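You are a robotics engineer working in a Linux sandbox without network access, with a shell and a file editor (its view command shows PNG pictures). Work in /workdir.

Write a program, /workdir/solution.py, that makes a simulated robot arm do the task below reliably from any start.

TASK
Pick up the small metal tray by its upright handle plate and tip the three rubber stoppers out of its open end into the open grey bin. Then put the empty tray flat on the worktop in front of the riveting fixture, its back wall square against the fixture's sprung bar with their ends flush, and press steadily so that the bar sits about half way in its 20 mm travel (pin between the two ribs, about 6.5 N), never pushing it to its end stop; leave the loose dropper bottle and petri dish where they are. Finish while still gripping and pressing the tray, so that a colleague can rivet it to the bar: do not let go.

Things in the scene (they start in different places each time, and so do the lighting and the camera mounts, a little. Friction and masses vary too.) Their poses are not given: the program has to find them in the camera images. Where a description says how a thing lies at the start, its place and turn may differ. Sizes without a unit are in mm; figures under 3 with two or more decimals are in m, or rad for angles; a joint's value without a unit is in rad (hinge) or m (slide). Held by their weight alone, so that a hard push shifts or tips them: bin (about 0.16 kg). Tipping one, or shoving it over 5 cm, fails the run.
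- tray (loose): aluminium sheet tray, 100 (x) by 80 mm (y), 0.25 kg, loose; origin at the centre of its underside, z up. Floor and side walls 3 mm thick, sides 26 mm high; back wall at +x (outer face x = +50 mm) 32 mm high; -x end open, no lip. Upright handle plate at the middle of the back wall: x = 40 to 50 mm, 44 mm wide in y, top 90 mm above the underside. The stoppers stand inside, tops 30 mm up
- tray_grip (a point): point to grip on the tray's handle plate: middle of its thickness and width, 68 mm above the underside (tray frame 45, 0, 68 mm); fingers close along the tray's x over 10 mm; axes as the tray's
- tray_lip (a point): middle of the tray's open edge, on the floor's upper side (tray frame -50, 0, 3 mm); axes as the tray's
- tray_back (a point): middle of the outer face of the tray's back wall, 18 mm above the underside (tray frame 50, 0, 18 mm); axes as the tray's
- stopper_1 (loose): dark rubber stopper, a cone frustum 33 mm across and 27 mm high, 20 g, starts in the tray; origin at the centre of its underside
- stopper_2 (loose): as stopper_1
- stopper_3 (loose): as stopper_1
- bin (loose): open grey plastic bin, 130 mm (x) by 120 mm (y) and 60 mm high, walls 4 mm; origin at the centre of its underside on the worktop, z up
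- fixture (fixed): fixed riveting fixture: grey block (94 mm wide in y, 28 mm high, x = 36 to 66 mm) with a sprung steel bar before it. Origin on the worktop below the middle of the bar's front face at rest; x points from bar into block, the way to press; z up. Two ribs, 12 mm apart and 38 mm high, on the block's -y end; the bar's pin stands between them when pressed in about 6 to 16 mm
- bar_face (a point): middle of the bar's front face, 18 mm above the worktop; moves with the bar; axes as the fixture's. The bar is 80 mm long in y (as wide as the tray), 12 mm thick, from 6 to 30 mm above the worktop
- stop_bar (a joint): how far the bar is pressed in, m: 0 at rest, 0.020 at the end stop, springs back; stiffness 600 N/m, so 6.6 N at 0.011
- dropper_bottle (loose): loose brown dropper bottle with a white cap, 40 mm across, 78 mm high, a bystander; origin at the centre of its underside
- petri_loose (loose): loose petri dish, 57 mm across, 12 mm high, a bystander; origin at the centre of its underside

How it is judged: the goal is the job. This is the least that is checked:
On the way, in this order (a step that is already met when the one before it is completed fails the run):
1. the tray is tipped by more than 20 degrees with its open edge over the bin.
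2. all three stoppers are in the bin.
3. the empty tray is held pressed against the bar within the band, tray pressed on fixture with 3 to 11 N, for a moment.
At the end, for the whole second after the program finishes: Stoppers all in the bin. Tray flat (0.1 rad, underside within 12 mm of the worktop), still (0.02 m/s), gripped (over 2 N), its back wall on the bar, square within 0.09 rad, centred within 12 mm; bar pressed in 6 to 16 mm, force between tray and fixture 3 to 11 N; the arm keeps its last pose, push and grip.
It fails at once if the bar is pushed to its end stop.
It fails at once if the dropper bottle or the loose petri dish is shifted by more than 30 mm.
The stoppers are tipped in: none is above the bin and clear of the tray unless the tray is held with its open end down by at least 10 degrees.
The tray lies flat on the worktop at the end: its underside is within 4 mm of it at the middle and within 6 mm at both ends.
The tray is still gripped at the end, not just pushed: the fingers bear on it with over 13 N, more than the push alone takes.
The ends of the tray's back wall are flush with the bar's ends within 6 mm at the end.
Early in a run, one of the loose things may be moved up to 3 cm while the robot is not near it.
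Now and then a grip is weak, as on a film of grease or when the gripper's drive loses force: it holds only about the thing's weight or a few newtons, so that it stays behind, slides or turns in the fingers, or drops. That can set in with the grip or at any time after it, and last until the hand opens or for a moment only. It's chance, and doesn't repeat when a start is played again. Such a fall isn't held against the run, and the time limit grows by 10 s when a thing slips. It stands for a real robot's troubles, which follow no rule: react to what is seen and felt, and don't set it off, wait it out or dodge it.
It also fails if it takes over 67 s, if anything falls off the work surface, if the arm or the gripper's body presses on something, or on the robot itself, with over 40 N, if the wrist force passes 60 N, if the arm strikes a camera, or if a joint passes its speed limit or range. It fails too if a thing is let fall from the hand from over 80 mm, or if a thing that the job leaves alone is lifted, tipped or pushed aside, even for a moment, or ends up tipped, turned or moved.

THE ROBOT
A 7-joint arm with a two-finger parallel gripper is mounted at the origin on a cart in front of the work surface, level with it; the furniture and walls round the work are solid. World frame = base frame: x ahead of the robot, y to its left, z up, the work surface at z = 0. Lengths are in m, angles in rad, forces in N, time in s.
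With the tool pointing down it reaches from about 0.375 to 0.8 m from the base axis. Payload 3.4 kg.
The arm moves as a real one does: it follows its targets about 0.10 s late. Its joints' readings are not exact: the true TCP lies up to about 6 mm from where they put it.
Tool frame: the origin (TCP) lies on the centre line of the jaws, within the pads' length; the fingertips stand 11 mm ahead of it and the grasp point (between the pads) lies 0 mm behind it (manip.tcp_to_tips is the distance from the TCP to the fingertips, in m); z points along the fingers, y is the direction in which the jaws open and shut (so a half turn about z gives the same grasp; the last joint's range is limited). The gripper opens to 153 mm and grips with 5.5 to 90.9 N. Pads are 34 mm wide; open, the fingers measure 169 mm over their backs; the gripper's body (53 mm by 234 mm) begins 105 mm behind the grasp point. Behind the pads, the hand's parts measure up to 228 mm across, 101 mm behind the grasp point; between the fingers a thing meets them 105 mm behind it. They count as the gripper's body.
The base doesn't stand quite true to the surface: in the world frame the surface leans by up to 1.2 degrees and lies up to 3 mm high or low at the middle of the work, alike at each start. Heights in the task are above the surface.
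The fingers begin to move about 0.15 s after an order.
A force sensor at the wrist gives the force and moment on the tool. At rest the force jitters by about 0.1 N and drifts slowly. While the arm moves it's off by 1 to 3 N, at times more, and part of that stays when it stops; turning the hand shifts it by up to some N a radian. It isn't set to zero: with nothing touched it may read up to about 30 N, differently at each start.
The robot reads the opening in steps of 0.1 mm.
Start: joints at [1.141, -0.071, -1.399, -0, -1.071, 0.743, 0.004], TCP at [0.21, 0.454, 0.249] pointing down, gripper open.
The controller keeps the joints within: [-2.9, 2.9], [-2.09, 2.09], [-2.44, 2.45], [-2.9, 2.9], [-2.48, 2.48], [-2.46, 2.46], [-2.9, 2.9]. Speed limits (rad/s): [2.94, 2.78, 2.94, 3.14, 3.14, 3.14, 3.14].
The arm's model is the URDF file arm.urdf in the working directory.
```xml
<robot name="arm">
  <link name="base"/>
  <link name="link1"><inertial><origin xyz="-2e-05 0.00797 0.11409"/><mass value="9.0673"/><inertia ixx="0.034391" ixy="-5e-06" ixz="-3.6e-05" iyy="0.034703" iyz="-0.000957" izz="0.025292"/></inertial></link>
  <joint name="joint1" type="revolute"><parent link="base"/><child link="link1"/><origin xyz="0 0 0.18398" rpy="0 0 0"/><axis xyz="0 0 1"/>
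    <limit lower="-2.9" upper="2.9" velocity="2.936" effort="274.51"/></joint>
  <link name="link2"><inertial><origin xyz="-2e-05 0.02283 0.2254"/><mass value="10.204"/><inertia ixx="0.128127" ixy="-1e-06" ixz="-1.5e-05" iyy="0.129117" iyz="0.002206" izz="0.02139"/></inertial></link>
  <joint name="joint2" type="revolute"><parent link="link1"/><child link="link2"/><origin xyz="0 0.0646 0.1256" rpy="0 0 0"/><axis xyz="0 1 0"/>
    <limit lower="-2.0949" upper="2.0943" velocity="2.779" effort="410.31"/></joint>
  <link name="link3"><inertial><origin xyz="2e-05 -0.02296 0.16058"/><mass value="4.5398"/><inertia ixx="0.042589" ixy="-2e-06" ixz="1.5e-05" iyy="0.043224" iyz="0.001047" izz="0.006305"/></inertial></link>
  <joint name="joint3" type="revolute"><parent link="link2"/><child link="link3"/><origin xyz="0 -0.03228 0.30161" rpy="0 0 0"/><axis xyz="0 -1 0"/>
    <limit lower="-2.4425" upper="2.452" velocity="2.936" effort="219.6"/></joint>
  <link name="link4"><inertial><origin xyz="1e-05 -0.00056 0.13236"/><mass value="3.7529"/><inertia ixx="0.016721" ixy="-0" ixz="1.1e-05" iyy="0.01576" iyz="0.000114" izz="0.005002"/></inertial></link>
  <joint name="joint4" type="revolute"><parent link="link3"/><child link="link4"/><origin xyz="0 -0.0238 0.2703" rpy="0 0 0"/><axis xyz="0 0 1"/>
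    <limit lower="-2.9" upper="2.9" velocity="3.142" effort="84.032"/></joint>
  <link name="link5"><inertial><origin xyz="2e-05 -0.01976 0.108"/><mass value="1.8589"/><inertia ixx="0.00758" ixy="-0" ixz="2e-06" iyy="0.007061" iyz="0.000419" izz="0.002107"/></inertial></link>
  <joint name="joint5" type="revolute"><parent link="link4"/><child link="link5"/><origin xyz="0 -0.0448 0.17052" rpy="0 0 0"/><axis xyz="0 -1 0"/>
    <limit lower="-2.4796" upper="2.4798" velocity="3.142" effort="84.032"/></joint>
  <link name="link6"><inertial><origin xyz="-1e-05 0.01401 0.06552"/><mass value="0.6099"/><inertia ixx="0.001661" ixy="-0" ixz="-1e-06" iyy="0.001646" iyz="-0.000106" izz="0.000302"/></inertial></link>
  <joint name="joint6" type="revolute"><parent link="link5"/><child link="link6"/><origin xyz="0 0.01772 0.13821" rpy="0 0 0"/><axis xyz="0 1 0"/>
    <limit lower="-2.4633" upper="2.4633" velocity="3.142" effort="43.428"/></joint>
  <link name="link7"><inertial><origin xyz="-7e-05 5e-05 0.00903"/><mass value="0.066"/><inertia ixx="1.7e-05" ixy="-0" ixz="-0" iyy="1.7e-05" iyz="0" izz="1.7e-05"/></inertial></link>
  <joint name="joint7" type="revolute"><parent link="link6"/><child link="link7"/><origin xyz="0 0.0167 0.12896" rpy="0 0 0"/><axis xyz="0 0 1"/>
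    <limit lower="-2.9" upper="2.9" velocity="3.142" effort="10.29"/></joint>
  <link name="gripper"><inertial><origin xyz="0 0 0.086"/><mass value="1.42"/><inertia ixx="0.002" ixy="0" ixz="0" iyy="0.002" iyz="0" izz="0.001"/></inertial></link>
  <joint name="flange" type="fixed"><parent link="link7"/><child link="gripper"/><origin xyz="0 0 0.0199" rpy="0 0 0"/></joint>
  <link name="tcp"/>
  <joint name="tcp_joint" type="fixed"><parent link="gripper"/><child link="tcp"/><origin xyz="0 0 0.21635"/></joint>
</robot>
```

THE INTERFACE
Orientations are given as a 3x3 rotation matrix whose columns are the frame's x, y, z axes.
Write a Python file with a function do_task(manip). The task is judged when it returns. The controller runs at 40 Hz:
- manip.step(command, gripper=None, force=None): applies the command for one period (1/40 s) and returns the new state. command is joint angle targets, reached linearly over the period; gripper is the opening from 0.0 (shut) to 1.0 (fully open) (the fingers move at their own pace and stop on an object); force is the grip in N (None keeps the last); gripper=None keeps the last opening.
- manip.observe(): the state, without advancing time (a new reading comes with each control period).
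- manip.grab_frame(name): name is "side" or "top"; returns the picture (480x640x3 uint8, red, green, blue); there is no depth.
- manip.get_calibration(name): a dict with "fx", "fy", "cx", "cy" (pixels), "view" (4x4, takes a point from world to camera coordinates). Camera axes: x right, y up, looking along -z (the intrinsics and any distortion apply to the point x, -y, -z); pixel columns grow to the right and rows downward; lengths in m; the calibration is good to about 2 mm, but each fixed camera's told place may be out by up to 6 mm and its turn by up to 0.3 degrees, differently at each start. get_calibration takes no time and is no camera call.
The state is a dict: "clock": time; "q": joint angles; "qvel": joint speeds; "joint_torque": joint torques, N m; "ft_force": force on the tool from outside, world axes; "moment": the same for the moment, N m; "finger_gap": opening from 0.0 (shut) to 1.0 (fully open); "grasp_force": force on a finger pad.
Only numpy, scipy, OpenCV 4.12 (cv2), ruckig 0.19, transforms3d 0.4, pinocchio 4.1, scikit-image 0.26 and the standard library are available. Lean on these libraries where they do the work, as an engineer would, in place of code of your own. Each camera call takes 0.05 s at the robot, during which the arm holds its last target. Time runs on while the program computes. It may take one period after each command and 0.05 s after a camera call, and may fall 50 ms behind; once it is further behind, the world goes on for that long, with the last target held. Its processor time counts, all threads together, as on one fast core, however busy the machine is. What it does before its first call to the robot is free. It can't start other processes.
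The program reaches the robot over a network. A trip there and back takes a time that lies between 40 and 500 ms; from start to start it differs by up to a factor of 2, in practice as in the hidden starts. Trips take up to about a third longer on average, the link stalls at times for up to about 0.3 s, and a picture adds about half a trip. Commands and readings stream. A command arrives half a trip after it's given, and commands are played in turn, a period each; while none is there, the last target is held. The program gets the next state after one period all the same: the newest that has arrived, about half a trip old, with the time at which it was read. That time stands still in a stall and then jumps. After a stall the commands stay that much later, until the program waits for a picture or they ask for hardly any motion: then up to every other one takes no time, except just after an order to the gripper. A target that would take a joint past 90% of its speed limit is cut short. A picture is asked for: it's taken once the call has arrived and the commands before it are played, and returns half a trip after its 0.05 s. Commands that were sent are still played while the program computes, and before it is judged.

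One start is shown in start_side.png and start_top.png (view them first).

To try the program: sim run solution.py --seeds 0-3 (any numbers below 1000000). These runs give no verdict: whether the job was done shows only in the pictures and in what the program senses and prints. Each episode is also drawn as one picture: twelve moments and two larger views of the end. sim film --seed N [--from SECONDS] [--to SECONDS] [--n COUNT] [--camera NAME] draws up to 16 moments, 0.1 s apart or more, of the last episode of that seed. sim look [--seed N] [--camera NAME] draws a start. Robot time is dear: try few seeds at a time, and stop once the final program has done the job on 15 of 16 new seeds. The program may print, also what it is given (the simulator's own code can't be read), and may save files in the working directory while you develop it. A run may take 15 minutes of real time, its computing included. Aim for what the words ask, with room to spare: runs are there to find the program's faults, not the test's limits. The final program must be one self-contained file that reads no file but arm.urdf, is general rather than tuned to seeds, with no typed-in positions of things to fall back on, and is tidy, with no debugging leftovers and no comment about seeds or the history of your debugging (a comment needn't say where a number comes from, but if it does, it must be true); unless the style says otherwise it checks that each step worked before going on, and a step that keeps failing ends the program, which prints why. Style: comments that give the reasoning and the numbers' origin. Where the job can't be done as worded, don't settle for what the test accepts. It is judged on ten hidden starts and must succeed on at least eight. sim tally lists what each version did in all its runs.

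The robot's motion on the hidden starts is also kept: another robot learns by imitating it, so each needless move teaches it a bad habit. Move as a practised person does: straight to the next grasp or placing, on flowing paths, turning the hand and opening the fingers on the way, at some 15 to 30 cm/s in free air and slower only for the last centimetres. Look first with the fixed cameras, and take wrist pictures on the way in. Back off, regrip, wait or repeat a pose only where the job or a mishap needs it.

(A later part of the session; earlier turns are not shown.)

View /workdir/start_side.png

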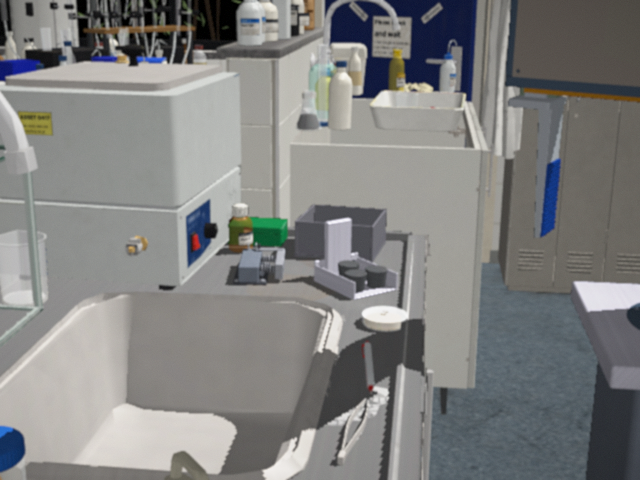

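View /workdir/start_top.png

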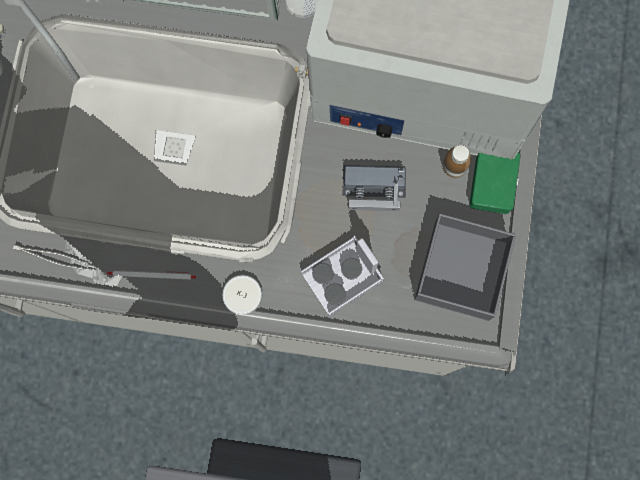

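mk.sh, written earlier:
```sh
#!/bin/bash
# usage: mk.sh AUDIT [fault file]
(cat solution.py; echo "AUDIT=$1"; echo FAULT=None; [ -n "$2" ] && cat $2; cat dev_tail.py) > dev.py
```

```bash
cd /workdir && cat solution.py | sed -n 1,420p
```

```bash
cd /workdir && cat solution.py | sed -n '421,$p'; cat mk.sh dev_tail.py; sim tally | tail -30
```

```text
"""Tip the stoppers out of the tray into the bin, then press the tray against the fixture's bar.

The grip. The jaws close across the handle plate's 44 mm width, not over its 10 mm thickness.
The other way the gripper's body would reach 117 mm past the plate, into the water bath that
stands as little as 100 mm behind the bar. This way the jaws also centre the tray sideways.

The seeing. Things are box models whose creases are fitted to edges in the two pictures. The top
camera's frame is the reference; the side camera and the arm are each tied to it by a measured
offset, so that the errors of the cameras' mounts and of the joint readings drop out.

All poses are 4x4 matrices in the bench frame (the world frame, leant to lie in the worktop).
A hand pose has its origin at the TCP and z pointing back up the fingers, as the tray's does.
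"""
from collections import deque

import cv2
import numpy as np
import pinocchio as pin

cv2.setNumThreads(1)

MM = 1e-3
PERIOD = 1 / 40


# ---------------------------------------------------------------------------------- geometry

def pose(x=0.0, y=0.0, z=0.0, yaw=0.0, pitch=0.0, roll=0.0):
    T = np.eye(4)
    T[:3, :3] = pin.rpy.rpyToMatrix(roll, pitch, yaw)
    T[:3, 3] = x, y, z
    return T


def apply(T, points):
    return np.asarray(points) @ T[:3, :3].T + T[:3, 3]


def between(A, B):
    """Pose B as seen from pose A."""
    return np.linalg.solve(A, B)


def about(point, turn):
    """The turn, made about a point instead of the origin."""
    return pose(*point) @ turn @ pose(*-np.asarray(point))


def yaw_of(T):
    """Heading taken from the y axis, which stays level when a pose pitches."""
    return np.arctan2(-T[0, 1], T[1, 1])


def pitch_of(T):
    return np.arctan2(-T[2, 0], T[2, 2])


def wrap(angle):
    return (angle + np.pi) % (2 * np.pi) - np.pi


def at_height(T, z):
    """The pose stood upright at height z."""
    return pose(T[0, 3], T[1, 3], z, yaw_of(T))


def plan(T, rectangle):
    """The corners, from above, of a rectangle (x0, x1, y0, y1) at pose T."""
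    x0, x1, y0, y1 = rectangle
    return apply(T, [(x0, y0, 0), (x1, y0, 0), (x1, y1, 0), (x0, y1, 0)])[:, :2]


def overlap(A, a, B, b):
    """Whether rectangles a and b, at poses A and B, overlap from above."""
    return cv2.intersectConvexConvex(np.float32(plan(A, a) / MM), np.float32(plan(B, b) / MM))[0] > 0


class Shape:
    """A thing made of boxes (x0, x1, y0, y1, z0, z1 in mm), with points along its creases."""

    def __init__(self, boxes, spacing):
        boxes = np.array(boxes, float).reshape(-1, 3, 2) * MM
        self.lo, self.hi = boxes[..., 0], boxes[..., 1]
        self.footprint = np.c_[self.lo.min(0), self.hi.max(0)][:2].ravel()
        points, tangents = [], []
        for a, b, c in np.eye(3)[[[0, 1, 2], [1, 2, 0], [2, 0, 1]]]:
            levels = [np.unique(boxes[:, axis.argmax()]) for axis in (a, b, c)]
            along = np.arange(levels[0][0] + 1.7 * MM, levels[0][-1] - MM, spacing * MM)
            u, v, w = (g.reshape(-1, 1) for g in np.meshgrid(along, levels[1], levels[2]))
            p = u * a + v * b + w * c
            # On a crease an odd number of the four quadrants round the line is solid.
            solid = sum(self.contains(p + 0.1 * MM * (i * b + j * c)) for i in (-1, 1) for j in (-1, 1))
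            points.append(p[solid % 2 == 1])
            tangents.append(np.tile(a, (len(points[-1]), 1)))
        self.points, self.tangents = np.vstack(points), np.vstack(tangents)

    def contains(self, p):
        return ((p[:, None] > self.lo) & (p[:, None] < self.hi)).all(2).any(1).astype(int)

    def covers(self, T, point, margin=0.0):
        """Whether the point lies within the shape's footprint when that is at pose T."""
        x, y, _ = apply(np.linalg.inv(T), point)
        x0, x1, y0, y1 = self.footprint
        return x0 - margin < x < x1 + margin and y0 - margin < y < y1 + margin

    def hides(self, T, points, eye):
        """Which of the points the shape, at pose T, hides from the eye."""
        inverse = np.linalg.inv(T)
        p = apply(inverse, points).T
        ray = apply(inverse, eye)[:, None] - p + 1e-9
        # The boxes are shrunk a hair so that their own creases don't count as hidden.
        t0 = (self.lo[..., None] + 0.05 * MM - p) / ray
        t1 = (self.hi[..., None] - 0.05 * MM - p) / ray
        enter, leave = np.minimum(t0, t1).max(1), np.maximum(t0, t1).min(1)
        return ((enter < leave) & (leave > 0)).any(0)


def hand_shape(gap):
    """The gripper at a gap in mm: body, end caps, fingers and carriages, as told and as pictured."""
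    g = gap / 2
    half = [(-26.6, 26.6, 111, 117, 112, 214), (-17, 17, g, g + 8, -11, 101), (-20, 20, g, g + 37, 101, 108)]
    return Shape([(-26.3, 26.3, -111, 111, 118, 213.7), (-26.6, 26.6, -111, 111, 112, 118)]
                 + half + [(x0, x1, -y1, -y0, z0, z1) for x0, x1, y0, y1, z0, z1 in half], 4)


# ------------------------------------------------------------------------------- the set-up

# The worktop's lean is the same at every start. It falls 15 mm/m along x and 6 mm/m along y,
# as averaged from camera fits over two dozen starts and checked by touch.
BENCH = pose(0, 0, 5.6 * MM, pitch=0.015, roll=-0.006)
# The worktop within the arm's reach between the sink and the bench's end: centre and half side.
WORK_CENTRE, WORK_RADIUS = (0.53, -0.13), 0.22
BATH_X = 0.69                 # the water bath's face is at x = 0.70 to 0.72 (triangulated)

# Sizes are the task's; the fixture's base plate and pin arm are measured from pictures.
TRAY = Shape([(-50, 50, -40, 40, 0, 3), (-50, 50, -40, -37, 0, 26), (-50, 50, 37, 40, 0, 26),
              (47, 50, -40, 40, 0, 32), (40, 50, -22, 22, 0, 90)], 3)
BIN = Shape([(-65, 65, -60, 60, 0, 4), (-65, -61, -60, 60, 0, 60), (61, 65, -60, 60, 0, 60),
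             (-65, 65, -60, -56, 0, 60), (-65, 65, 56, 60, 0, 60)], 6)
FIXTURE = Shape([(0, 12, -40, 40, 6, 30), (36, 66, -47, 47, 0, 28), (23, 72, -50, 50, 0, 3),
                 (2, 41, -36, -30, 30, 33)], 3)
# What stands out from above, for the coarse search: height and lines (x0, x1, y0, y1) in mm.
OUTLINES = {
    TRAY: (24, [(-50, 50, -39, -39), (-50, 50, 39, 39), (49, 49, -40, 40), (-50, -50, -40, 40)]),
    BIN: (60, [(-64, 64, -58, -58), (-64, 64, 58, 58), (63, 63, -60, 60), (-63, -63, -60, 60)]),
    FIXTURE: (29, [(0, 0, -40, 40), (12, 12, -40, 40), (36, 36, -47, 47), (66, 66, -47, 47),
                   (36, 66, -47, -47), (36, 66, 47, 47), (0, 12, 40, 40), (0, 12, -40, -40)]),
}

# What the arm's links, by joint number, cover in the top picture while the hand is upright.
LINKS = {3: Shape([(-10, 10, -77, 29, 0, 318)], 99), 4: Shape([(-45, 45, -33, 33, 0, 170)], 99),
         5: Shape([(-66, 66, -85, 130, -15, 15), (-47, 47, -95, 55, 125, 150)], 99),
         6: Shape([(-36, 36, -20, 53, 0, 150)], 99)}

FULL_GAP = 153 * MM
PLATE_WIDTH = 44 * MM
OPEN_GAP = 84 * MM            # 20 mm a side: more than the camera and arm errors together
HAND_OPEN, HAND_SHUT = hand_shape(OPEN_GAP / MM), hand_shape(PLATE_WIDTH / MM)
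PLATE = np.array([45, 0, 70]) * MM  # middle of the part of the plate that the pads hold
BACK = np.array([50, 0, 18]) * MM   # where the back wall meets the bar
FIRM_GRIP = 88.0              # N; the pads' friction has to hold the press's 0.3 N m
LIGHT_GRIP = 20.0             # N; carries the tray, but lets it yield if it lands too soon

CARRY_HEIGHT = 100 * MM       # underside; clears the 78 mm bottle and the 60 mm bin
# The tray pours towards -y. Towards the robot the elbow would fold past its range, away from
# it the hand would hit the bath, and towards +y it would block the top camera.
POUR_HEADING = np.radians(80)
POUR_TILT = np.radians(60)    # the stoppers leave at 40 to 50 degrees
POUR_HEIGHT = 70 * MM         # lip; 10 mm above the rim
BAR_STIFFNESS = 600.0         # N/m
PRESS_DEPTH = 6.5 / BAR_STIFFNESS

FAST, NEAR, SLOW, CREEP = 0.28, 0.12, 0.035, 0.008  # m/s: free air, beside things, sliding, touching
TURN_RATE, TILT_RATE = 2.0, 0.85      # rad/s
WRIST_RANGE = 2.84            # of the last joint's 2.9 rad


class Mishap(Exception):
    """A step did not work; it is worth putting right and trying again."""


class GiveUp(Exception):
    """The job can't be carried on."""


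# ------------------------------------------------------------------------------------ vision

class View:
    """One picture with its camera; shift (pixels) corrects the camera's told aim."""

    def __init__(self, image, calibration, shift=(0.0, 0.0)):
        self.focal = np.array([calibration["fx"], -calibration["fy"]])
        self.centre = np.array([calibration["cx"], calibration["cy"]]) + shift
        self.to_camera = np.asarray(calibration["view"], float) @ BENCH
        self.eye = np.linalg.inv(self.to_camera)[:3, 3]
        self.image = np.float32(image) + 15  # the offset keeps noise in black from looking like contrast

    def project(self, points):
        c = apply(self.to_camera, points)
        return self.centre + self.focal * c[..., :2] / -c[..., 2:]

    def sample(self, uv):
        return cv2.remap(self.image, uv.astype(np.float32), None, cv2.INTER_LINEAR,
                         borderMode=cv2.BORDER_REPLICATE)

    def patch(self, T, xs, ys):
        """Log brightness, in which shadow keeps contrast, on a grid in the xy plane of pose T."""
        grid = np.stack(np.meshgrid(xs, ys, [0.0], indexing="ij"), -1)[:, :, 0]
        return np.log(self.sample(self.project(apply(T, grid))))

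    def edge_table(self, uv, tangent, normal, reach):
        """How much of an edge (0 to 1) lies at each half pixel along the normals."""
        uv, tangent, normal = (np.float32(v[:, None]) for v in (uv, tangent, normal))
        line = uv + np.arange(-reach - 0.5, reach + 1, 0.5, dtype=np.float32)[:, None] * normal
        a, b, c = (self.sample(line + k * tangent) for k in (-1.5, 0, 1.5))
        mean, grey = (a + b + c) / 3, np.full((1, 3), 1 / 3, np.float32)
        across = np.sqrt(cv2.transform((mean[:, 2:] - mean[:, :-2]) ** 2, grey))
        along = np.sqrt(cv2.transform((a - c)[:, 1:-1] ** 2, grey)) / 3
        edge = np.maximum(across - along, 0)
        # Dividing by the local peak keeps one glaring edge from outvoting the faint ones; a step
        # of 4% of the brightness per pixel counts half.
        brightness = cv2.blur(cv2.transform(mean[:, 1:-1], grey), (13, 1))
        return edge / (cv2.dilate(edge, np.ones((1, 5))) + 0.04 * brightness)


CHANCE = 0.3  # the edge strength that a wrong fit reaches; a right one has 0.45 to 0.7


def fit(shape, T, views, shift_mm, turn=(0, 0, 0), pivot=(0, 0, 0), screens=(), slack=0.0, passes=2,
        bench_axes=False):
    """Move the shape from pose T until its creases lie on edges in the views.

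    shift_mm and turn say how far it may be out along and about its own axes (or the bench's) at
    the pivot; slack, how many pixels the last view's aim may be out. screens are (shape, pose)
    pairs in the way. Returns the pose, the mean edge strength on the creases and the aim's error.
    """
    rng = np.random.default_rng(0)
    spread = np.r_[np.multiply(shift_mm, MM), turn, slack, slack]
    sigma, total = spread, np.zeros(8)
    for _ in range(passes):
        points, centre = apply(T, shape.points), apply(T, pivot)
        axes = np.eye(3) if bench_axes else T[:3, :3]
        rows, samples, weights = [], [], []
        for view in views:
            seen = ~np.any([s.hides(where, points, view.eye) for s, where in [(shape, T), *screens]], 0)
            uv = view.project(points)
            tangent = view.project(points + MM * shape.tangents @ T[:3, :3].T) - uv
            length = np.linalg.norm(tangent, axis=1)
            seen &= (length > 0.15) & np.all((uv > 0) & (uv < view.image.shape[1::-1]), 1)
            if not seen.any():
                continue
            uv, tangent = uv[seen], tangent[seen] / length[seen, None]
            normal, last = tangent[:, ::-1] * [-1, 1], view is views[-1]
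            # How far each point moves across its edge, in pixels, per unit of each unknown.
            slide = np.stack([((view.project(points[seen] + MM * axis) - uv) * normal).sum(1) / MM
                              for axis in axes.T], 1)
            rows.append(np.c_[slide, np.cross((points[seen] - centre) @ axes, slide), normal * last])
            samples.append((view, uv + total[6:] * last, tangent, normal))
            weights.append(length[seen])
        if not rows:
            return T, CHANCE, total[6:]
        # A few points can fit anything, so ten more that score by chance are counted in.
        J, weight = np.vstack(rows), np.float32(np.concatenate(weights))
        weight /= weight.sum() + 10 * weight.mean()
        reach = int(np.clip(2.5 * np.linalg.norm(J * sigma, axis=1).max(), 3, 30))
        table = np.vstack([view.edge_table(*lines, reach) for view, *lines in samples])
        row_start, cells = np.arange(len(J), dtype=np.int32) * table.shape[1], np.float32(2 * J.T)

        def strength(steps, edges):
            column = np.clip(np.float32(steps) @ cells + (2 * reach + 0.5), 0, 4 * reach)
            return edges.take(column.astype(np.int32) + row_start) @ weight

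        # Cross-entropy search, because thin walls give twin edges that trap a local method.
        step, cov = np.zeros(8), np.diag(sigma ** 2)
        for _ in range(9):
            blur = max(0.6 * np.sqrt(((J @ cov) * J).sum(1).mean()), 0.5)
            trials = rng.multivariate_normal(step, cov, 250, method="eigh", check_valid="ignore")
            score = strength(trials, cv2.GaussianBlur(table, (0, 1), blur))
            score -= 0.002 * (((total + trials) / (spread + 1e-9)) ** 2).sum(1)
            best = trials[np.argsort(score)[-20:]]
            step, cov = best.mean(0), 0.2 * cov + np.cov(best.T)
        move = np.eye(4)
        move[:3, :3] = pin.exp3(axes @ step[3:6])
        T, total = pose(*axes @ step[:3]) @ about(centre, move) @ T, total + step
        sigma = np.minimum(sigma, [2 * MM] * 3 + [0.03] * 3 + [1.5] * 2)
    return T, float(strength(step, table) + CHANCE * (1 - weight.sum())), total[6:]


def best_fit(shape, guesses, views, *spread, **options):
    """Try each guess briefly and finish the two most promising."""
    rough = sorted((fit(shape, T, views, *spread, passes=1, **options) for T in guesses), key=lambda f: -f[1])
    return max((fit(shape, f[0], views, *spread, **options) for f in rough[:2]), key=lambda f: f[1])


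def candidates(top, shape, count, taken=()):
    """Upright poses at which the outline fits best, ignoring edges of the taken (shape, pose) pairs."""
    height, lines = OUTLINES[shape]
    cell, margin = 2.5 * MM, 30
    n = int(WORK_RADIUS / cell)
    middle, size = n + margin, 2 * n + 1
    axis = np.arange(-middle, middle + 1) * cell
    flat = top.patch(pose(*WORK_CENTRE, height * MM), axis, axis).mean(2)
    for other, T in taken:
        corners = (plan(T, other.footprint + np.array([-4, 4, -4, 4]) * MM) - WORK_CENTRE) / cell + middle
        cv2.fillConvexPoly(flat, np.int32(np.rint(corners[:, ::-1])), np.nan)
    found = []
    for degrees in range(0, 90, 5):
        # With the picture turned, the outline's lines are sums along rows and columns.
        turned = cv2.warpAffine(flat, cv2.getRotationMatrix2D((middle, middle), -degrees, 1),
                                flat.shape, borderMode=cv2.BORDER_REPLICATE)
        gx, gy = (np.abs(cv2.patchNaNs(cv2.Sobel(turned, -1, *d, scale=1 / 8))) for d in ((0, 1), (1, 0)))
        edges = np.maximum(gy - 1.5 * gx, 0), np.maximum(gx - 1.5 * gy, 0)
        sums = [cv2.integral(cv2.GaussianBlur(e / (e + 0.03), (3, 3), 0), sdepth=cv2.CV_32F) for e in edges]
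        frame = pose(*WORK_CENTRE, 0, np.radians(degrees))
        for quarter in range(4):
            score, turn = 0, pose(yaw=quarter * np.pi / 2)
            for line in lines:
                ends = turn[:2, :2] @ np.reshape(line, (2, 2)) * MM / cell
                (i0, i1), (j0, j1) = np.sort(np.rint(ends).astype(int)) + margin
                S = sums[int(i0 == i1)]
                total = sum(sign * S[i:i + size, j:j + size] for sign, i, j in
                            ((1, i1 + 1, j1 + 1), (-1, i0, j1 + 1), (-1, i1 + 1, j0), (1, i0, j0)))
                # The root favours an outline with all its sides over two long bench edges.
                score = score + np.sqrt(np.abs(total))
            for _ in range(2):
                _, value, _, (j, i) = cv2.minMaxLoc(score)
                cv2.circle(score, (j, i), 16, 0, -1)
                found.append((value, frame @ pose((i - n) * cell, (j - n) * cell) @ turn))
    kept = []
    for _, T in sorted(found, key=lambda f: -f[0]):
        if not any(np.linalg.norm(T[:2, 3] - K[:2, 3]) < 12 * MM and T[:2, 0] @ K[:2, 0] > 0.95 for K in kept):
            kept.append(T)
            if len(kept) == count:
                break
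    return kept


def find_stoppers(top, fixture):
    """(score, place) of the dark, grey, roundish blobs 33 mm across, best first.

    The score is how much of a ring round the place gets brighter outwards: 0.8 to 0.95 for
    most stoppers, standing or lying, and under 0.8 for shadows.
    """
    cell, margin = 1.5 * MM, 14
    n = int(WORK_RADIUS / cell)
    axis = np.arange(-n - margin, n + margin + 1) * cell
    colour = top.patch(pose(*WORK_CENTRE, 25 * MM), axis, axis)
    grey, size = colour.mean(2), 2 * n + 1
    gx, gy = (cv2.Sobel(grey, -1, *d, scale=1 / 8) for d in ((0, 1), (1, 0)))
    ring = 0
    for angle in np.arange(24) * np.pi / 12:
        c, s = np.float32([np.cos(angle), np.sin(angle)])
        outward = np.maximum(gx * c + gy * s - 0.5 * np.abs(gy * c - gx * s), 0)
        outward /= outward + 0.02
        corners = np.rint(margin + np.outer([14.5, 16, 17.5], [c, s]) * MM / cell).astype(int)
        ring = ring + np.max([outward[i:i + size, j:j + size] for i, j in corners], 0) / 24
    brightest = cv2.dilate(grey, cv2.getStructuringElement(cv2.MORPH_ELLIPSE, (13, 13)))
    dark_grey = (brightest < np.median(grey) + 0.05) & (np.ptp(cv2.blur(colour, (11, 11)), axis=2) < 0.25)
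    ring *= dark_grey[margin:-margin, margin:-margin]
    found = []
    for _ in range(8):
        _, score, _, (j, i) = cv2.minMaxLoc(ring)
        cv2.circle(ring, (j, i), 16, 0, -1)
        place = apply(pose(*WORK_CENTRE), [(i - n) * cell, (j - n) * cell, 0])
        if place[0] < BATH_X and not FIXTURE.covers(fixture, place, 5 * MM):
            found.append((score, place))
    return found


def stands_out(side, place):
    """How much darker than what lies left and right of it (log ratio) a stopper's place looks."""
    upright = pose(*place[:2], 0, roll=np.pi / 2)
    left, middle, right = (np.median(side.patch(upright, np.arange(*xs) * MM, np.arange(8, 21, 2) * MM))
                           for xs in ((-27, -19), (-9, 10), (20, 28)))
    return min(left, right) - middle


def clearest_yaw(top, place, obstacles):
    """The hand's yaw for gripping a stray stopper that puts the fingers on bare worktop."""
    xs, ys = np.arange(-22, 23, 2) * MM, np.r_[-44:-23:2, 24:45:2] * MM
    wide = np.linspace(-0.12, 0.12, 40)
    worktop = np.median(top.patch(pose(*WORK_CENTRE), wide, wide))

    def clutter(yaw):
        under = np.array([top.patch(pose(*place[:2], z, yaw), xs, ys) for z in (10 * MM, 40 * MM)]) - worktop
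        # Shadows are dark too, so bright patches count for more.
        return np.mean(np.minimum(np.abs(under), 0.3) + (under > 0.15))

    def fits(yaw):
        fingers = np.array([-21, 21, -42, 42]) * MM
        return (place[0] + 0.117 * abs(np.sin(yaw)) + 0.027 * np.cos(yaw) < BATH_X
                and not any(overlap(pose(*place, yaw), fingers, T, shape.footprint) for shape, T in obstacles))

    yaws = list(filter(fits, np.radians(np.arange(-90, 90, 10))))
    if not yaws:
        raise GiveUp("a stray stopper lies where the fingers can't get round it")
    return min(yaws, key=clutter)


def dark_share(side, tray):
    """The share of the tray's opening that looks much darker than its near wall from the side."""
    opening = side.patch(tray @ pose(z=26 * MM), np.arange(-42, 36, 2) * MM, np.arange(-24, 32, 4) * MM)
    wall = side.patch(tray @ pose(y=40 * MM, roll=np.pi / 2), np.arange(-42, 42, 4) * MM, np.arange(12, 22, 2) * MM)
    return float(np.mean(opening.mean(2) < np.median(wall) - 0.4))


# --------------------------------------------------------------------------------------- arm

class Arm:
    """Moves the hand along smooth paths and keeps track of what it feels."""

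    HAND_TO_TCP = np.diag([-1.0, 1, -1, 1])
    # Elbow up, with the bulky wrist straight above the hand, where it hides least of the tray.
    REST = np.array([0, 0.4, -1.1, 0, -1.7, 0.0, 0])
    WINDOW = np.hanning(18) / np.hanning(18).sum()     # 0.4 s: under 2 m/s^2 at full speed

    def __init__(self, manip):
        self.manip = manip
        self.model = pin.buildModelFromUrdf("arm.urdf")
        self.data, self.tcp = self.model.createData(), self.model.getFrameId("tcp")
```

```text
        self.state = manip.observe()
        self.q = np.array(self.state["q"])
        self.forces = deque([np.r_[self.state["ft_force"], self.state["moment"][2]]], maxlen=40)
        self.gap, self.squeeze = FULL_GAP, FIRM_GRIP
        self.squeezes = deque([FIRM_GRIP], maxlen=28)  # orders that may still be on their way
        self.pad_forces = deque([0.0], maxlen=5)       # a dip shorter than this does no harm

    def hand(self, q):
        pin.framesForwardKinematics(self.model, self.data, q)
        return between(BENCH, self.data.oMf[self.tcp].homogeneous @ self.HAND_TO_TCP)

    @property
    def target(self):
        return self.hand(self.q)

    @property
    def actual(self):
        return self.hand(np.asarray(self.state["q"]))

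    def links(self, hand):
        """The (shape, pose) pairs of the links in a camera's way, if the hand is at that pose."""
        shift = pose(*(hand - self.actual)[:3, 3])
        return [(shape, shift @ between(BENCH, self.data.oMi[i].homogeneous)) for i, shape in LINKS.items()]

    def force(self, count):
        """The median of the last readings of the wrist's force (x, y, z) and moment about z."""
        return np.median(list(self.forces)[-count:], axis=0)

    def solve(self, hand, q):
        """Joint angles near q for the hand pose."""
        goal = BENCH @ hand @ self.HAND_TO_TCP
        for i in range(12):
            J = pin.computeFrameJacobian(self.model, self.data, q, self.tcp, pin.LOCAL_WORLD_ALIGNED)
            now = pin.updateFramePlacement(self.model, self.data, self.tcp)
            error = np.r_[goal[:3, 3] - now.translation, pin.log3(goal[:3, :3] @ now.rotation.T)]
            if np.linalg.norm(error) < 2e-5:
                return q
            # The spare joint drifts to rest only as the hand moves, so a still hand is a still arm.
            drift = (self.REST - q) * [0, 1, 1, 1, 1, 1, 0] * min(2 * np.linalg.norm(error), 0.05) * (i == 0)
            q = q + drift + J.T @ np.linalg.solve(J @ J.T + 1e-5 * np.eye(6), error - J @ drift)
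        raise GiveUp(f"the arm can't reach {hand[:3, 3].round(3)}")

    @staticmethod
    def twist(hand):
        """The hand's yaw from the arm's own bearing; upright, it is minus the last joint's angle."""
        return wrap(yaw_of(hand) - np.arctan2(hand[1, 3], hand[0, 3]))

    def coordinates(self, hand):
        """x, y, z, yaw, pitch and roll, with yaw unwrapped the way the last joint can turn."""
        roll, pitch, yaw = pin.rpy.matrixToRpy(hand[:3, :3].copy())
        bearing = np.arctan2(hand[1, 3], hand[0, 3])
        return np.r_[hand[:3, 3], bearing + wrap(yaw - bearing), pitch, roll]

    def joint_path(self, waypoints):
        """Joint targets through (hand pose, speed) waypoints.

        Straight legs at steady speed are smoothed over time, which rounds the corners and
        gives gentle starts and stops while leaving the end point exact.
        """
        corners = np.array([self.coordinates(T) for T in [self.target] + [w[0] for w in waypoints]])
        legs = np.diff(corners, axis=0)
        seconds = np.max([np.linalg.norm(legs[:, :3], axis=1) / [w[1] for w in waypoints],
                          np.abs(legs[:, 3]) / TURN_RATE, np.abs(legs[:, 4:]).max(1) / TILT_RATE], 0)
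        ticks = np.r_[0, np.cumsum(seconds / PERIOD + 1e-6)]
        times = np.arange(2 - len(self.WINDOW), ticks[-1] + len(self.WINDOW) - 2)
        smooth = [np.convolve(np.interp(times, ticks, c), self.WINDOW, "valid") for c in corners.T]
        path = [self.q]
        for c in np.transpose(smooth):
            path.append(self.solve(pose(*c), path[-1]))
        path = np.array(path)
        if np.any(np.abs(path) > self.model.upperPositionLimit - 0.015):
            raise GiveUp("a move would take a joint past its range")
        return path

    def move(self, waypoints, stop=lambda: False):
        """Follow the waypoints. If stop() comes true, brake along the path and return False."""
        path = self.joint_path(waypoints)
        busiest = (np.abs(np.diff(path, axis=0)) / PERIOD / self.model.velocityLimit).max()
        pace, at, end, stopped = min(1.0, 0.75 / (busiest + 1e-9)), 0.0, len(path) - 1, False
        while at < end and pace > 0:
            at = min(at + pace, end)
            i = min(int(at), end - 1)
            self.step(path[i] + (at - i) * (path[i + 1] - path[i]))
            stopped = stopped or stop()
            pace -= 0.25 * stopped
        return not stopped

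    def step(self, q):
        self.q = q
        self.state = self.manip.step(q, gripper=self.gap / FULL_GAP, force=self.squeeze)
        self.forces.append(np.r_[self.state["ft_force"], self.state["moment"][2]])
        self.squeezes.append(self.squeeze)
        self.pad_forces.append(self.state["grasp_force"])

    def hold(self, seconds, until=lambda: False):
        for _ in range(round(seconds / PERIOD)):
            self.step(self.q)
            if until():
                return True
        return False

    def settle(self, distance):
        """Wait for the arm, which runs some 0.2 s behind, to come this close to its target."""
        recent = deque([np.inf], maxlen=3)

        def there():
            recent.append(np.linalg.norm((self.actual - self.target)[:3, 3]))
            return max(recent) < distance

        self.hold(0.5, there)

    def close(self, force):
        """Shut the jaws and return the gap at which they stop."""
        self.gap, self.squeeze = 0.0, force
        self.hold(1.0, lambda: self.state["grasp_force"] > 0.8 * force)
        return self.state["finger_gap"] * FULL_GAP

    def open(self, gap):
        self.gap = gap
        self.hold(1.0, lambda: self.state["finger_gap"] * FULL_GAP > gap - 4 * MM)

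    def bump_guard(self, limit):
        """A test that comes true when something pushes the hand up by more than limit N."""
        free = self.force(40)[2]
        return lambda: self.force(2)[2] - free > limit


# --------------------------------------------------------------------------------------- job

class Job:
    def __init__(self, manip):
        self.manip, self.arm = manip, Arm(manip)
        self.side_shift = np.zeros(2)  # pixels that make the side camera agree with the top one
        self.bin_shift = np.zeros(2)   # and what the bin needs on top of that
        self.offset = np.zeros(3)      # where the cameras see the hand, less where the joints put it
        self.y_doubt = 4.5 * MM        # how far its y may be out
        self.fixture = self.bin = self.tray = None
        self.grip = None               # the tray's pose in the hand, while it is held
        self.loaded = True             # the tray has stoppers in it
        self.may_have_spilt = False
        self.last_top = None           # the top view in which the strays were found
        self.free_force = None         # the wrist force with the tray hanging free
        self.strays = []               # places of stoppers lying on the worktop

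    # ---- looking

    def look(self, *names):
        views = [View(self.manip.grab_frame(name), self.manip.get_calibration(name),
                      self.side_shift * (name == "side")) for name in names]
        self.arm.state = self.manip.observe()
        return views

    def hand(self):
        return pose(*self.offset) @ self.arm.actual

    def survey(self):
        """Find everything, with the arm out of the top camera's way."""
        top, side = views = self.look("top", "side")
        first, spread = self.fixture is None, ((3, 3, 0), (0, 0, 0.04))
        if first:
            # 6 mm and 0.3 degrees on each camera can put the side picture 15 pixels out.
            self.bin, quality, bin_shift = best_fit(BIN, candidates(top, BIN, 3), views, *spread, slack=6)
            side.centre += bin_shift
            self.fixture, other, more = best_fit(
                FIXTURE, candidates(top, FIXTURE, 3, [(BIN, self.bin)]), views, *spread, slack=2)
            if min(quality, other) < 0.35:
                raise GiveUp("the bin or the fixture is not to be seen")
            side.centre += more
            self.side_shift = bin_shift + more
        else:
            self.find_bin_again([top])
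        guesses = candidates(top, TRAY, 6, [(BIN, self.bin), (FIXTURE, self.fixture)])
        tray = best_fit(TRAY, guesses + ([] if first else [self.tray]), views, *spread, slack=2)[0]
        # From above the tray looks much the same either way round, so try both with care.
        self.tray, quality, more = best_fit(TRAY, [tray, tray @ pose(yaw=np.pi)], views, *spread, slack=2)
        LOG("survey", quality, self.tray[:2, 3], yaw_of(self.tray), self.bin[:2, 3], self.fixture[:2, 3], yaw_of(self.fixture))
        if quality < 0.42:
            raise GiveUp("the tray is not standing upright on the worktop")
        if first:
            # Heights go by the tray, whose foot isn't hidden by the sink's rim as the fixture's is.
            self.side_shift[1] += more[1]
            self.bin_shift = bin_shift - self.side_shift
        blobs = find_stoppers(top, self.fixture)
        in_tray = sum(score > 0.65 and TRAY.covers(self.tray, p, -5 * MM) for score, p in blobs)
        in_bin = 0 if first else sum(score > 0.75 and BIN.covers(self.bin, p, -12 * MM) for score, p in blobs)
        self.loaded = first or in_tray > 0
        # Strays are looked for only if a stopper may be astray and not all three are accounted for.
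        if first or self.strays or self.may_have_spilt:
            places = self.strays_among(blobs, side, [(TRAY, self.tray)])[:max(0, 3 - in_tray - in_bin)]
            self.strays, self.may_have_spilt = places, False
            self.last_top = top
        LOG("stoppers", in_tray, in_bin, self.strays, [round(b[0], 2) for b in blobs])

    def strays_among(self, blobs, side, others):
        """The blobs on the open worktop that the side camera shows to be more than a shadow."""
        things, places = [(BIN, self.bin), *others], []
        for score, place in blobs:
            if not any(shape.covers(T, place, 8 * MM) for shape, T in things):
                middle = place[None] + [0, 0, 14 * MM]
                hidden = any(shape.hides(T, middle, side.eye)[0] for shape, T in things + [(FIXTURE, self.fixture)])
                LOG("stray?", score, place[:2], hidden, stands_out(side, place)) if score > 0.65 else 0
                if score > 0.8 if hidden else score > 0.75 and stands_out(side, place) > 0.25:
                    places.append(place)
        return places

    @staticmethod
    def near(T):
        """Guesses for a thing that may have been moved by up to 3 cm."""
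        return [T] + [pose(0.02 * np.cos(a), 0.02 * np.sin(a)) @ T for a in np.arange(6) * np.pi / 3]

    def find_bin_again(self, views, screens=()):
        self.bin, quality, _ = best_fit(BIN, self.near(self.bin), views, (7, 7, 0), (0, 0, 0.06), screens=screens)
        LOG("bin", quality, self.bin[:2, 3], yaw_of(self.bin))

    def tray_has_moved(self, side, hand):
        """Whether the tray clearly fits the side picture better somewhere nearby."""
        screens = [(HAND_OPEN, hand)]
        stayed = fit(TRAY, self.tray, [side], (1.5, 1.5, 0), (0, 0, 0.02), screens=screens, slack=1.5, passes=1)[1]
        moved, quality, _ = best_fit(TRAY, self.near(self.tray), [side], (6, 6, 0), (0, 0, 0.08), screens=screens)
        LOG("moved?", stayed, quality, (moved - self.tray)[:2, 3] * 1e3)
        return quality > stayed + 0.06

    def see_hand(self, shape, views):
        """The hand's pose in the views. The side camera alone can't tell its y."""
        hand = self.hand()
        seen, quality, _ = fit(shape, hand, views, (5, 7 * (len(views) > 1), 5), bench_axes=True)
        LOG("hand", quality, (seen - hand)[:3, 3] * 1e3, (seen - self.arm.actual)[:3, 3] * 1e3)
        if quality < 0.25:
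            raise Mishap("the hand is not to be seen where it should be")
        return seen

    def see_held_tray(self, views, hand, screens=()):
        """Check that the tray has neither slid nor swung in the fingers; return its pose."""
        expected = hand @ self.grip
        options = dict(shift_mm=(4, 1.5, 3), turn=(0, 0.04, 0.04), pivot=PLATE,
                       screens=[(HAND_SHUT, hand), *screens])
        seen, quality, _ = fit(TRAY, expected, views, **options)
        # Let loose, the tray hangs with its open end 0.45 rad down, or it slides out downwards.
        hang = -0.45 - pitch_of(expected)
        slips = [expected @ about(PLATE, pose(pitch=hang * k)) for k in (0.33, 0.67, 1)]
        slips += [pose(z=-drop * MM) @ expected for drop in (14, 28)]
        other = max((fit(TRAY, T, views, passes=1, **options) for T in slips), key=lambda f: f[1])
        if other[1] > quality + 0.03:
            seen = other[0]
        change = between(expected @ pose(*PLATE), seen @ pose(*PLATE))
        LOG("held", quality, other[1], change[:3, 3] * 1e3, pitch_of(change), pitch_of(seen), 'yaw', yaw_of(change))
        if abs(pitch_of(change)) > 0.09 or abs(change[2, 3]) > 7 * MM:
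            raise Mishap("the tray has slipped in the fingers")
        return seen

    def note_grip(self, hand, tray):
        """Take over how the tray is seen to sit: friction keeps it a few degrees askew in the pads."""
        change = between(hand @ self.grip @ pose(*PLATE), tray @ pose(*PLATE))
        self.grip = self.grip @ about(PLATE, pose(change[0, 3], 0, 0, yaw_of(change), pitch_of(change)))

    # ---- moving

    def go(self, waypoints, stop=lambda: False):
        """Move the hand through (pose, speed) waypoints given as the cameras see things."""
        return self.arm.move([(pose(*-self.offset) @ T, speed) for T, speed in waypoints], stop)

    def holding(self):
        return abs(self.arm.state["finger_gap"] * FULL_GAP - PLATE_WIDTH) < 5 * MM

    def grip_failing(self):
        return not self.holding() or max(self.arm.pad_forces) < 0.7 * min(self.arm.squeezes)

    def carry(self, waypoints, stop=lambda: False):
        """Move the held tray through (pose, speed) waypoints, feeling for a failing grip."""
        from_tray = np.linalg.inv(self.grip)
        done = self.go([(T @ from_tray, speed) for T, speed in waypoints], lambda: self.grip_failing() or stop())
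        if not done and not stop():
            raise Mishap("the grip is failing" if self.holding() else "the tray has dropped")
        return done

    def aim(self):
        """Where the hand has been sent, as the cameras see things."""
        return pose(*self.offset) @ self.arm.target

    def stand_clear(self):
        """Rise and swing to the left until the top camera sees the whole work area."""
        start = self.aim()
        height = max(start[2, 3], 0.15)
        clear = pose(WORK_CENTRE[0] - 0.08, WORK_CENTRE[1] + WORK_RADIUS + 0.08, 0.2)
        clear = clear @ pose(yaw=np.clip(self.arm.twist(start), -1.5, 1.5))
        self.go([(pose(z=height - start[2, 3]) @ start, FAST), (clear, FAST)])

    # ---- the steps

    def choose_grip(self):
< truncated lines 291-392 >
...ht = (self.hand() @ self.grip)[2, 3]
            if height < 70 * MM and abs(pitch_of(arm.actual)) < 0.2 and not touch:
                # Firm again for the touch, whose friction would turn the tray in a light grip.
                arm.squeeze = LIGHT_GRIP if height > 7 * MM else FIRM_GRIP
                self.free_force = arm.force(30)
                # The force reading is 1 to 3 N out at speed, and much less at a creep.
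                if arm.force(2)[2] - self.free_force[2] > (6 if height > 5 * MM else 2):
                    touch.append(height)
            return bool(touch)

        if self.carry(path, landed):
            raise Mishap("the worktop was not felt under the tray")
        # The targets have run ahead of the arm; take them back to where it was at the touch.
        ahead = touch[0] - (self.aim() @ self.grip)[2, 3]
        for _ in range(3):
            arm.step(arm.solve(pose(z=ahead / 3) @ arm.target, arm.q))
        LOG("touch", touch[0] * 1e3, ahead * 1e3)
        if touch[0] > 7 * MM:
            raise Mishap("the tray landed too soon")
        self.ground_grip()
        return square

    def depth(self, tray):
        """How far the tray's back wall stands past the bar's face at rest."""
        return apply(between(self.fixture, tray), BACK)[0]

    def load(self, count):
        """The tray's push into the bar, its weight on the worktop and the moment that squares it."""
        felt = self.arm.force(count) - self.free_force
        return -felt[:3] @ self.fixture[:3, 0], felt[2], felt[3]

    def see_standing_tray(self):
        """Bring offset and grip up to date from pictures of the held tray on the worktop."""
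        side, top = views = self.look("side", "top")
        hand = self.see_hand(HAND_SHUT, [side])

        def from_above(y):
            """Past the forearm show the ends of the gripper's body and, often, one tray wall."""
            guess = pose(y=y) @ hand
            links = self.arm.links(guess)
            seen, body, _ = fit(HAND_SHUT, guess, [top], (1.5, 2, 0), screens=links, passes=1, bench_axes=True)
            wall = fit(TRAY, seen @ self.grip, [top], (2, 1.5, 0), (0, 0, 0.02), PLATE,
                       screens=[(HAND_SHUT, seen), *links], passes=1)[1]
            y = (seen - hand)[1, 3]
            return body + 0.4 * wall - 0.015 * (y / self.y_doubt) ** 2, y

        # An end cap's two edges, 6 mm apart, can be taken for each other, so try several starts.
        tries = [from_above(k * self.y_doubt) for k in (-2, -1, 0, 1, 2)]
        hand, self.y_doubt = pose(y=max(tries)[1]) @ hand, 2 * MM
        tray = self.see_held_tray(views, hand, self.arm.links(hand))
        # The wall is the better witness of y, as long as it roughly agrees with the hand.
        wall = np.clip((apply(tray, PLATE) - apply(hand @ self.grip, PLATE))[1], -2.5 * MM, 2.5 * MM)
        LOG("sideways", [(round(float(q), 2), round(float(y) * 1e3, 1)) for q, y in tries], wall * 1e3)
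        self.offset[:2] += (hand - self.hand())[:2, 3] + [0, wall]
        self.note_grip(hand, tray)
        self.ground_grip()
        return self.hand() @ self.grip, side

    def ground_grip(self):
        """The tray's lower end is on the worktop, which says how deep it sits in the fingers."""
        tray = self.aim() @ self.grip
        lowest = apply(tray, [(-50 * MM, 0, 0), (50 * MM, 0, 0)])[:, 2].min()
        self.grip = between(self.aim(), pose(z=-lowest) @ tray)

    def push(self):
        """Line the tray up, level it and slide it in until the bar is half way.

        The arm yields by millimetres under the push and would dig the tray into the worktop, so
        depth and height are steered by what is felt and not set beforehand.
        """
        arm, from_tray = self.arm, np.linalg.inv(self.grip)
        heel = between(self.fixture, self.aim() @ self.grip @ pose(50 * MM))
        (sent, aside, height), pitch, yaw = heel[:3, 3], pitch_of(heel), yaw_of(heel)
        line_up = max(0.5, abs(aside) / 0.03)
        speed, lift, turn, on_the_way = 0.0, 0.0, 0.0, deque([0.0], maxlen=9)
        for t in np.arange(PERIOD, line_up + 3, PERIOD):
            push, weight, moment = self.load(3)
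            # Friction blurs the force and pixels blur the depth, so go by the mean of the two.
            short = PRESS_DEPTH - (self.depth(self.hand() @ self.grip) + push / BAR_STIFFNESS) / 2
            wanted = np.clip(6 * (short - 0.7 * sum(on_the_way)), -SLOW, SLOW) * (t > line_up - 0.5)
            speed += np.clip(wanted - speed, -0.3 * PERIOD, 0.2 * PERIOD)
            on_the_way.append(speed * PERIOD)
            # Whatever is felt, the target stays short of the end stop.
            sent = min(sent + speed * PERIOD, 17 * MM)
            # The worktop should bear about 2 N, most of the tray's weight.
            lift = np.clip(lift + 0.35 * MM * PERIOD * (weight - 2), -2 * MM, 2 * MM)
            # Touching at one corner only gives 6.5 N x 40 mm = 0.26 N m; turn the way it pushes.
            turn = np.clip(turn + 0.15 * PERIOD * moment * (push > 2), -0.08, 0.08)
            left = (1 + np.cos(np.pi * min(t / line_up, 1))) / 2
            heel = pose(sent, aside * left, height * left + lift, yaw * left + turn, pitch * left)
            arm.step(arm.solve(pose(*-self.offset) @ self.fixture @ heel @ pose(-50 * MM) @ from_tray, arm.q))
            if self.grip_failing():
                raise Mishap("the grip is failing")
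            if t > line_up and abs(short) < 0.8 * MM and abs(speed) < 0.003 and abs(moment) < 0.16:
                break
        LOG("pushed", t, turn, lift * 1e3, sent * 1e3)

    def press(self):
        """Press the tray into the bar. Returns False if it turns out not to be empty."""
        tray, side = self.see_standing_tray()
        LOG("dark", dark_share(side, tray), "depth", self.depth(tray))
        if dark_share(side, tray) > 0.1:
            self.loaded = True
            return False
        for _ in range(3):
            self.push()
            expected = self.depth(self.hand() @ self.grip)
            tray, _ = self.see_standing_tray()
            self.arm.hold(0.15)
            depth, (force, _, moment) = self.depth(tray), self.load(6)
            LOG("press", depth * 1e3, expected * 1e3, np.array(self.load(6)), pitch_of(tray))
            if self.grip_failing() or depth < expected - 4.5 * MM:
                raise Mishap("the tray gave way in the fingers under the push")
            if abs(force / BAR_STIFFNESS - depth) > 7 * MM:
                raise Mishap(f"a push of {force:.1f} N does not go with a depth of {depth / MM:.0f} mm")
            half_way = abs(PRESS_DEPTH - (depth + force / BAR_STIFFNESS) / 2) < 2 * MM
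            aside = apply(between(self.fixture, tray), BACK)[1]
            # 0.03 rad lifts one end of the tray by 3 mm, or opens a 2.4 mm wedge to the bar.
            square = abs(moment) < 0.2 or abs(yaw_of(between(self.fixture, tray))) < 0.03
            if half_way and square and abs(aside) < 2.5 * MM and abs(pitch_of(tray)) < 0.03:
                print(f"Holding the tray on the bar: {depth / MM:.1f} mm in, {force:.1f} N, "
                      f"{aside / MM:.1f} mm from flush.")
                return True
        raise Mishap("the bar does not settle half way")

    def let_go(self):
        self.tray = at_height(self.aim() @ self.grip, 0)
        self.arm.open(OPEN_GAP)
        self.grip = None

    def load_strays(self):
        """Put up to two stray stoppers into the empty tray, since they have to be tipped in."""
        arm = self.arm
        for stray, slot in zip(self.strays, (14 * MM, -24 * MM)):
            yaw = clearest_yaw(self.last_top, stray, [(TRAY, self.tray), (BIN, self.bin), (FIXTURE, self.fixture)])
            grasp = pose(*stray[:2], 19 * MM, yaw)  # the fingertips stay 8 mm above the worktop
            # Clear of the tray's 90 mm plate.
            high = at_height(grasp, 0.125)
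            arm.gap = 60 * MM
            if not self.go([(high, FAST), (at_height(grasp, 0.05), FAST), (grasp, SLOW)], arm.bump_guard(6)):
                raise Mishap("the fingers met something beside a stray stopper")
            if not 20 * MM < arm.close(LIGHT_GRIP) < 45 * MM:
                raise Mishap("the fingers missed a stray stopper")
            drop = self.tray @ pose(slot, 0, 25 * MM)
            if abs(arm.twist(drop)) > np.pi / 2:
                drop = drop @ pose(yaw=np.pi)
            self.go([(high, FAST), (at_height(drop, 0.125), FAST), (at_height(drop, 0.06), FAST), (drop, NEAR / 2)],
                    arm.bump_guard(6))
            arm.open(arm.state["finger_gap"] * FULL_GAP + 12 * MM)
            self.go([(at_height(drop, 0.125), FAST)])
        self.strays, self.loaded = self.strays[2:], True

    def recover(self):
        """After a mishap, get the tray onto the worktop and the hand open."""
        arm = self.arm
        if self.grip is not None and self.holding():
            start, from_tray = self.aim() @ self.grip, np.linalg.inv(self.grip)
            if start[2, 3] < 5 * MM:
                # On the worktop already: ease off the bar so that it doesn't shove the tray.
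                depth = apply(between(self.fixture, start), [50 * MM, 0, 0])
                back = np.clip(depth[0] + 5 * MM, 0, 20 * MM) * (abs(depth[1]) < 20 * MM)
                path = [(start @ pose(-back), 2 * SLOW)]
            elif start[2, 3] < 45 * MM:
                path = [(at_height(start, 0), NEAR / 2)]
            else:
                # A swung tray's open end hangs 40 mm low.
                place = self.landing_place()[0]
                approach = place @ pose(-35 * MM, 0, 45 * MM)
                self.go([(T @ from_tray, speed) for T, speed in self.way_out(start, CARRY_HEIGHT + 0.015) + [
                    (at_height(approach, CARRY_HEIGHT + 0.015), FAST), (approach, NEAR)]], lambda: not self.holding())
                path = [(place, NEAR / 2)]
            if self.holding():
                # In a light grip the tray turns flat again as it lands.
                arm.squeeze = 8.0
                self.go([(T @ from_tray, speed) for T, speed in path], arm.bump_guard(12))
        if self.grip is not None:
            self.let_go()
        elif arm.gap == 0:
            arm.open(OPEN_GAP)

    def attempt(self):
        """Carry the job on from wherever it stands. Returns True once the tray is pressed home."""
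        if self.grip is None:
            if self.strays and not self.loaded:
                self.load_strays()
            self.pick_up()
        if self.loaded:
            self.pour()
        square = self.put_down()
        if square and not self.strays:
            return self.press()
        # A stray stopper has to be fetched, or the last joint has run out and needs a new grip.
        self.let_go()
        if self.strays:
            self.stand_clear()
            self.survey()
        return False

    def run(self):
        self.survey()
        for _ in range(6):
            try:
                if self.attempt():
                    return
            except Mishap as mishap:
                print(f"Trying again: {mishap}.")
                self.may_have_spilt |= self.loaded
                self.recover()
                self.stand_clear()
                self.survey()
        raise GiveUp("six tries were not enough")


def do_task(manip):
    try:
        Job(manip).run()
    except GiveUp as reason:
        print(f"Stopping: {reason}.")
#!/bin/bash
# usage: mk.sh AUDIT [fault file]
(cat solution.py; echo "AUDIT=$1"; echo FAULT=None; echo LIMIT=${LIMIT:-36}; [ -n "$2" ] && cat $2; cat dev_tail.py) > dev.py

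import pickle as _p, time as _t, os as _os
_L=[]
def LOG(*a):
    _L.append(a); print(f"{_M[0].clock:5.2f}",*[np.round(x,3) if isinstance(x,(float,np.floating,np.ndarray)) else x for x in a])
_M=[None]
class _Proxy:
    def __init__(s,m): s.m=m;s.log=[];s.pics=[];s.clock=0;s.tcp_to_tips=m.tcp_to_tips;s.fault=None
    def observe(s): return s.m.observe()
    def get_calibration(s,n): return s.m.get_calibration(n)
    def grab_frame(s,n):
        im=s.m.grab_frame(n);st=s.m.observe();s.clock=st['clock'];s.pics.append((n,im,s.m.get_calibration(n),st));return im
    def step(s,q,gripper=None,force=None):
        if s.clock>LIMIT: raise GiveUp('dev time limit')
        if s.fault: gripper,force=s.fault(s,gripper,force)
        st=s.m.step(q,gripper=gripper,force=force);s.clock=st['clock'];s.log.append((q,gripper,force,st));return st
def do_task(manip):
    m=_M[0]=_Proxy(manip);job=Job(m);m.job=job;m.fault=FAULT;ok=False
    try:
        job.run();ok=True
    except GiveUp as r: print('Stopping',r)
    except Exception:
        import traceback;print(traceback.format_exc())
    LOG('finished',ok)
    if ok and AUDIT:
        m.fault=None;a=job.arm;a.hold(0.6);tr=job.see_standing_tray()[0];LOG('after',np.array(job.load(8)),job.depth(tr)*1e3,pitch_of(tr))
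        T=job.aim()@job.grip;d0=job.depth(job.hand()@job.grip);job.carry([(T@pose(-.016),.05)]);a.hold(.25);back=d0-job.depth(job.hand()@job.grip);job.let_go();job.stand_clear();V=job.look('top','side')
        t,q,_=fit(TRAY,T@pose(-.014),V[:1],(4,4,0),(0,0,.03));r=between(job.fixture,t)@pose(.05)
        LOG('AUDIT depth,lateral,yaw',(r[0,3]+back)*1e3,r[1,3]*1e3,np.degrees(yaw_of(r)),q,'in bin',sum(s>.7 and BIN.covers(job.bin,p) for s,p in find_stoppers(V[0],job.fixture)))
    n=f'runs/r{_t.time_ns()}.pkl';_p.dump((m.log,m.pics,_L),open(n,'wb'));print(n)
version 1, cap.py: 1 runs, on seeds 0; peak wrist force 0 N, highest fall 0 mm, largest shift of a thing to be left alone 0 mm
version 2, cap.py: 23 runs, on seeds 1-13,20-21,23-25,28,30,44,52,56; peak wrist force 0 N, highest fall 0 mm, largest shift of a thing to be left alone 0 mm
version 3, ex.py: 1 runs, on seeds 3; peak wrist force 6 N, highest fall 45 mm, largest shift of a thing to be left alone 0 mm
version 4, dev.py: 2 runs, on seeds 4-5; peak wrist force 13 N, highest fall 39 mm, largest shift of a thing to be left alone 0 mm
version 5, dev.py: 3 runs, on seeds 4,7,20; peak wrist force 63 N, highest fall 65 mm, largest shift of a thing to be left alone 0 mm
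version 6, dev.py: 1 runs, on seeds 7; peak wrist force 24 N, highest fall 43 mm, largest shift of a thing to be left alone 0 mm
version 7, dev.py: 1 runs, on seeds 9; peak wrist force 13 N, highest fall 38 mm, largest shift of a thing to be left alone 0 mm
version 8, dev.py: 2 runs, on seeds 12-13; peak wrist force 16 N, highest fall 41 mm, largest shift of a thing to be left alone 0 mm
version 9, dev.py: 2 runs, on seeds 13,25; peak wrist force 18 N, highest fall 38 mm, largest shift of a thing to be left alone 0 mm
version 10, dev.py: 4 runs, on seeds 24-25,28,30; peak wrist force 26 N, highest fall 41 mm, largest shift of a thing to be left alone 0 mm
version 11, dev.py: 4 runs, on seeds 1-4; peak wrist force 22 N, highest fall 126 mm, largest shift of a thing to be left alone 0 mm
The program as it stands hasn't run.
```

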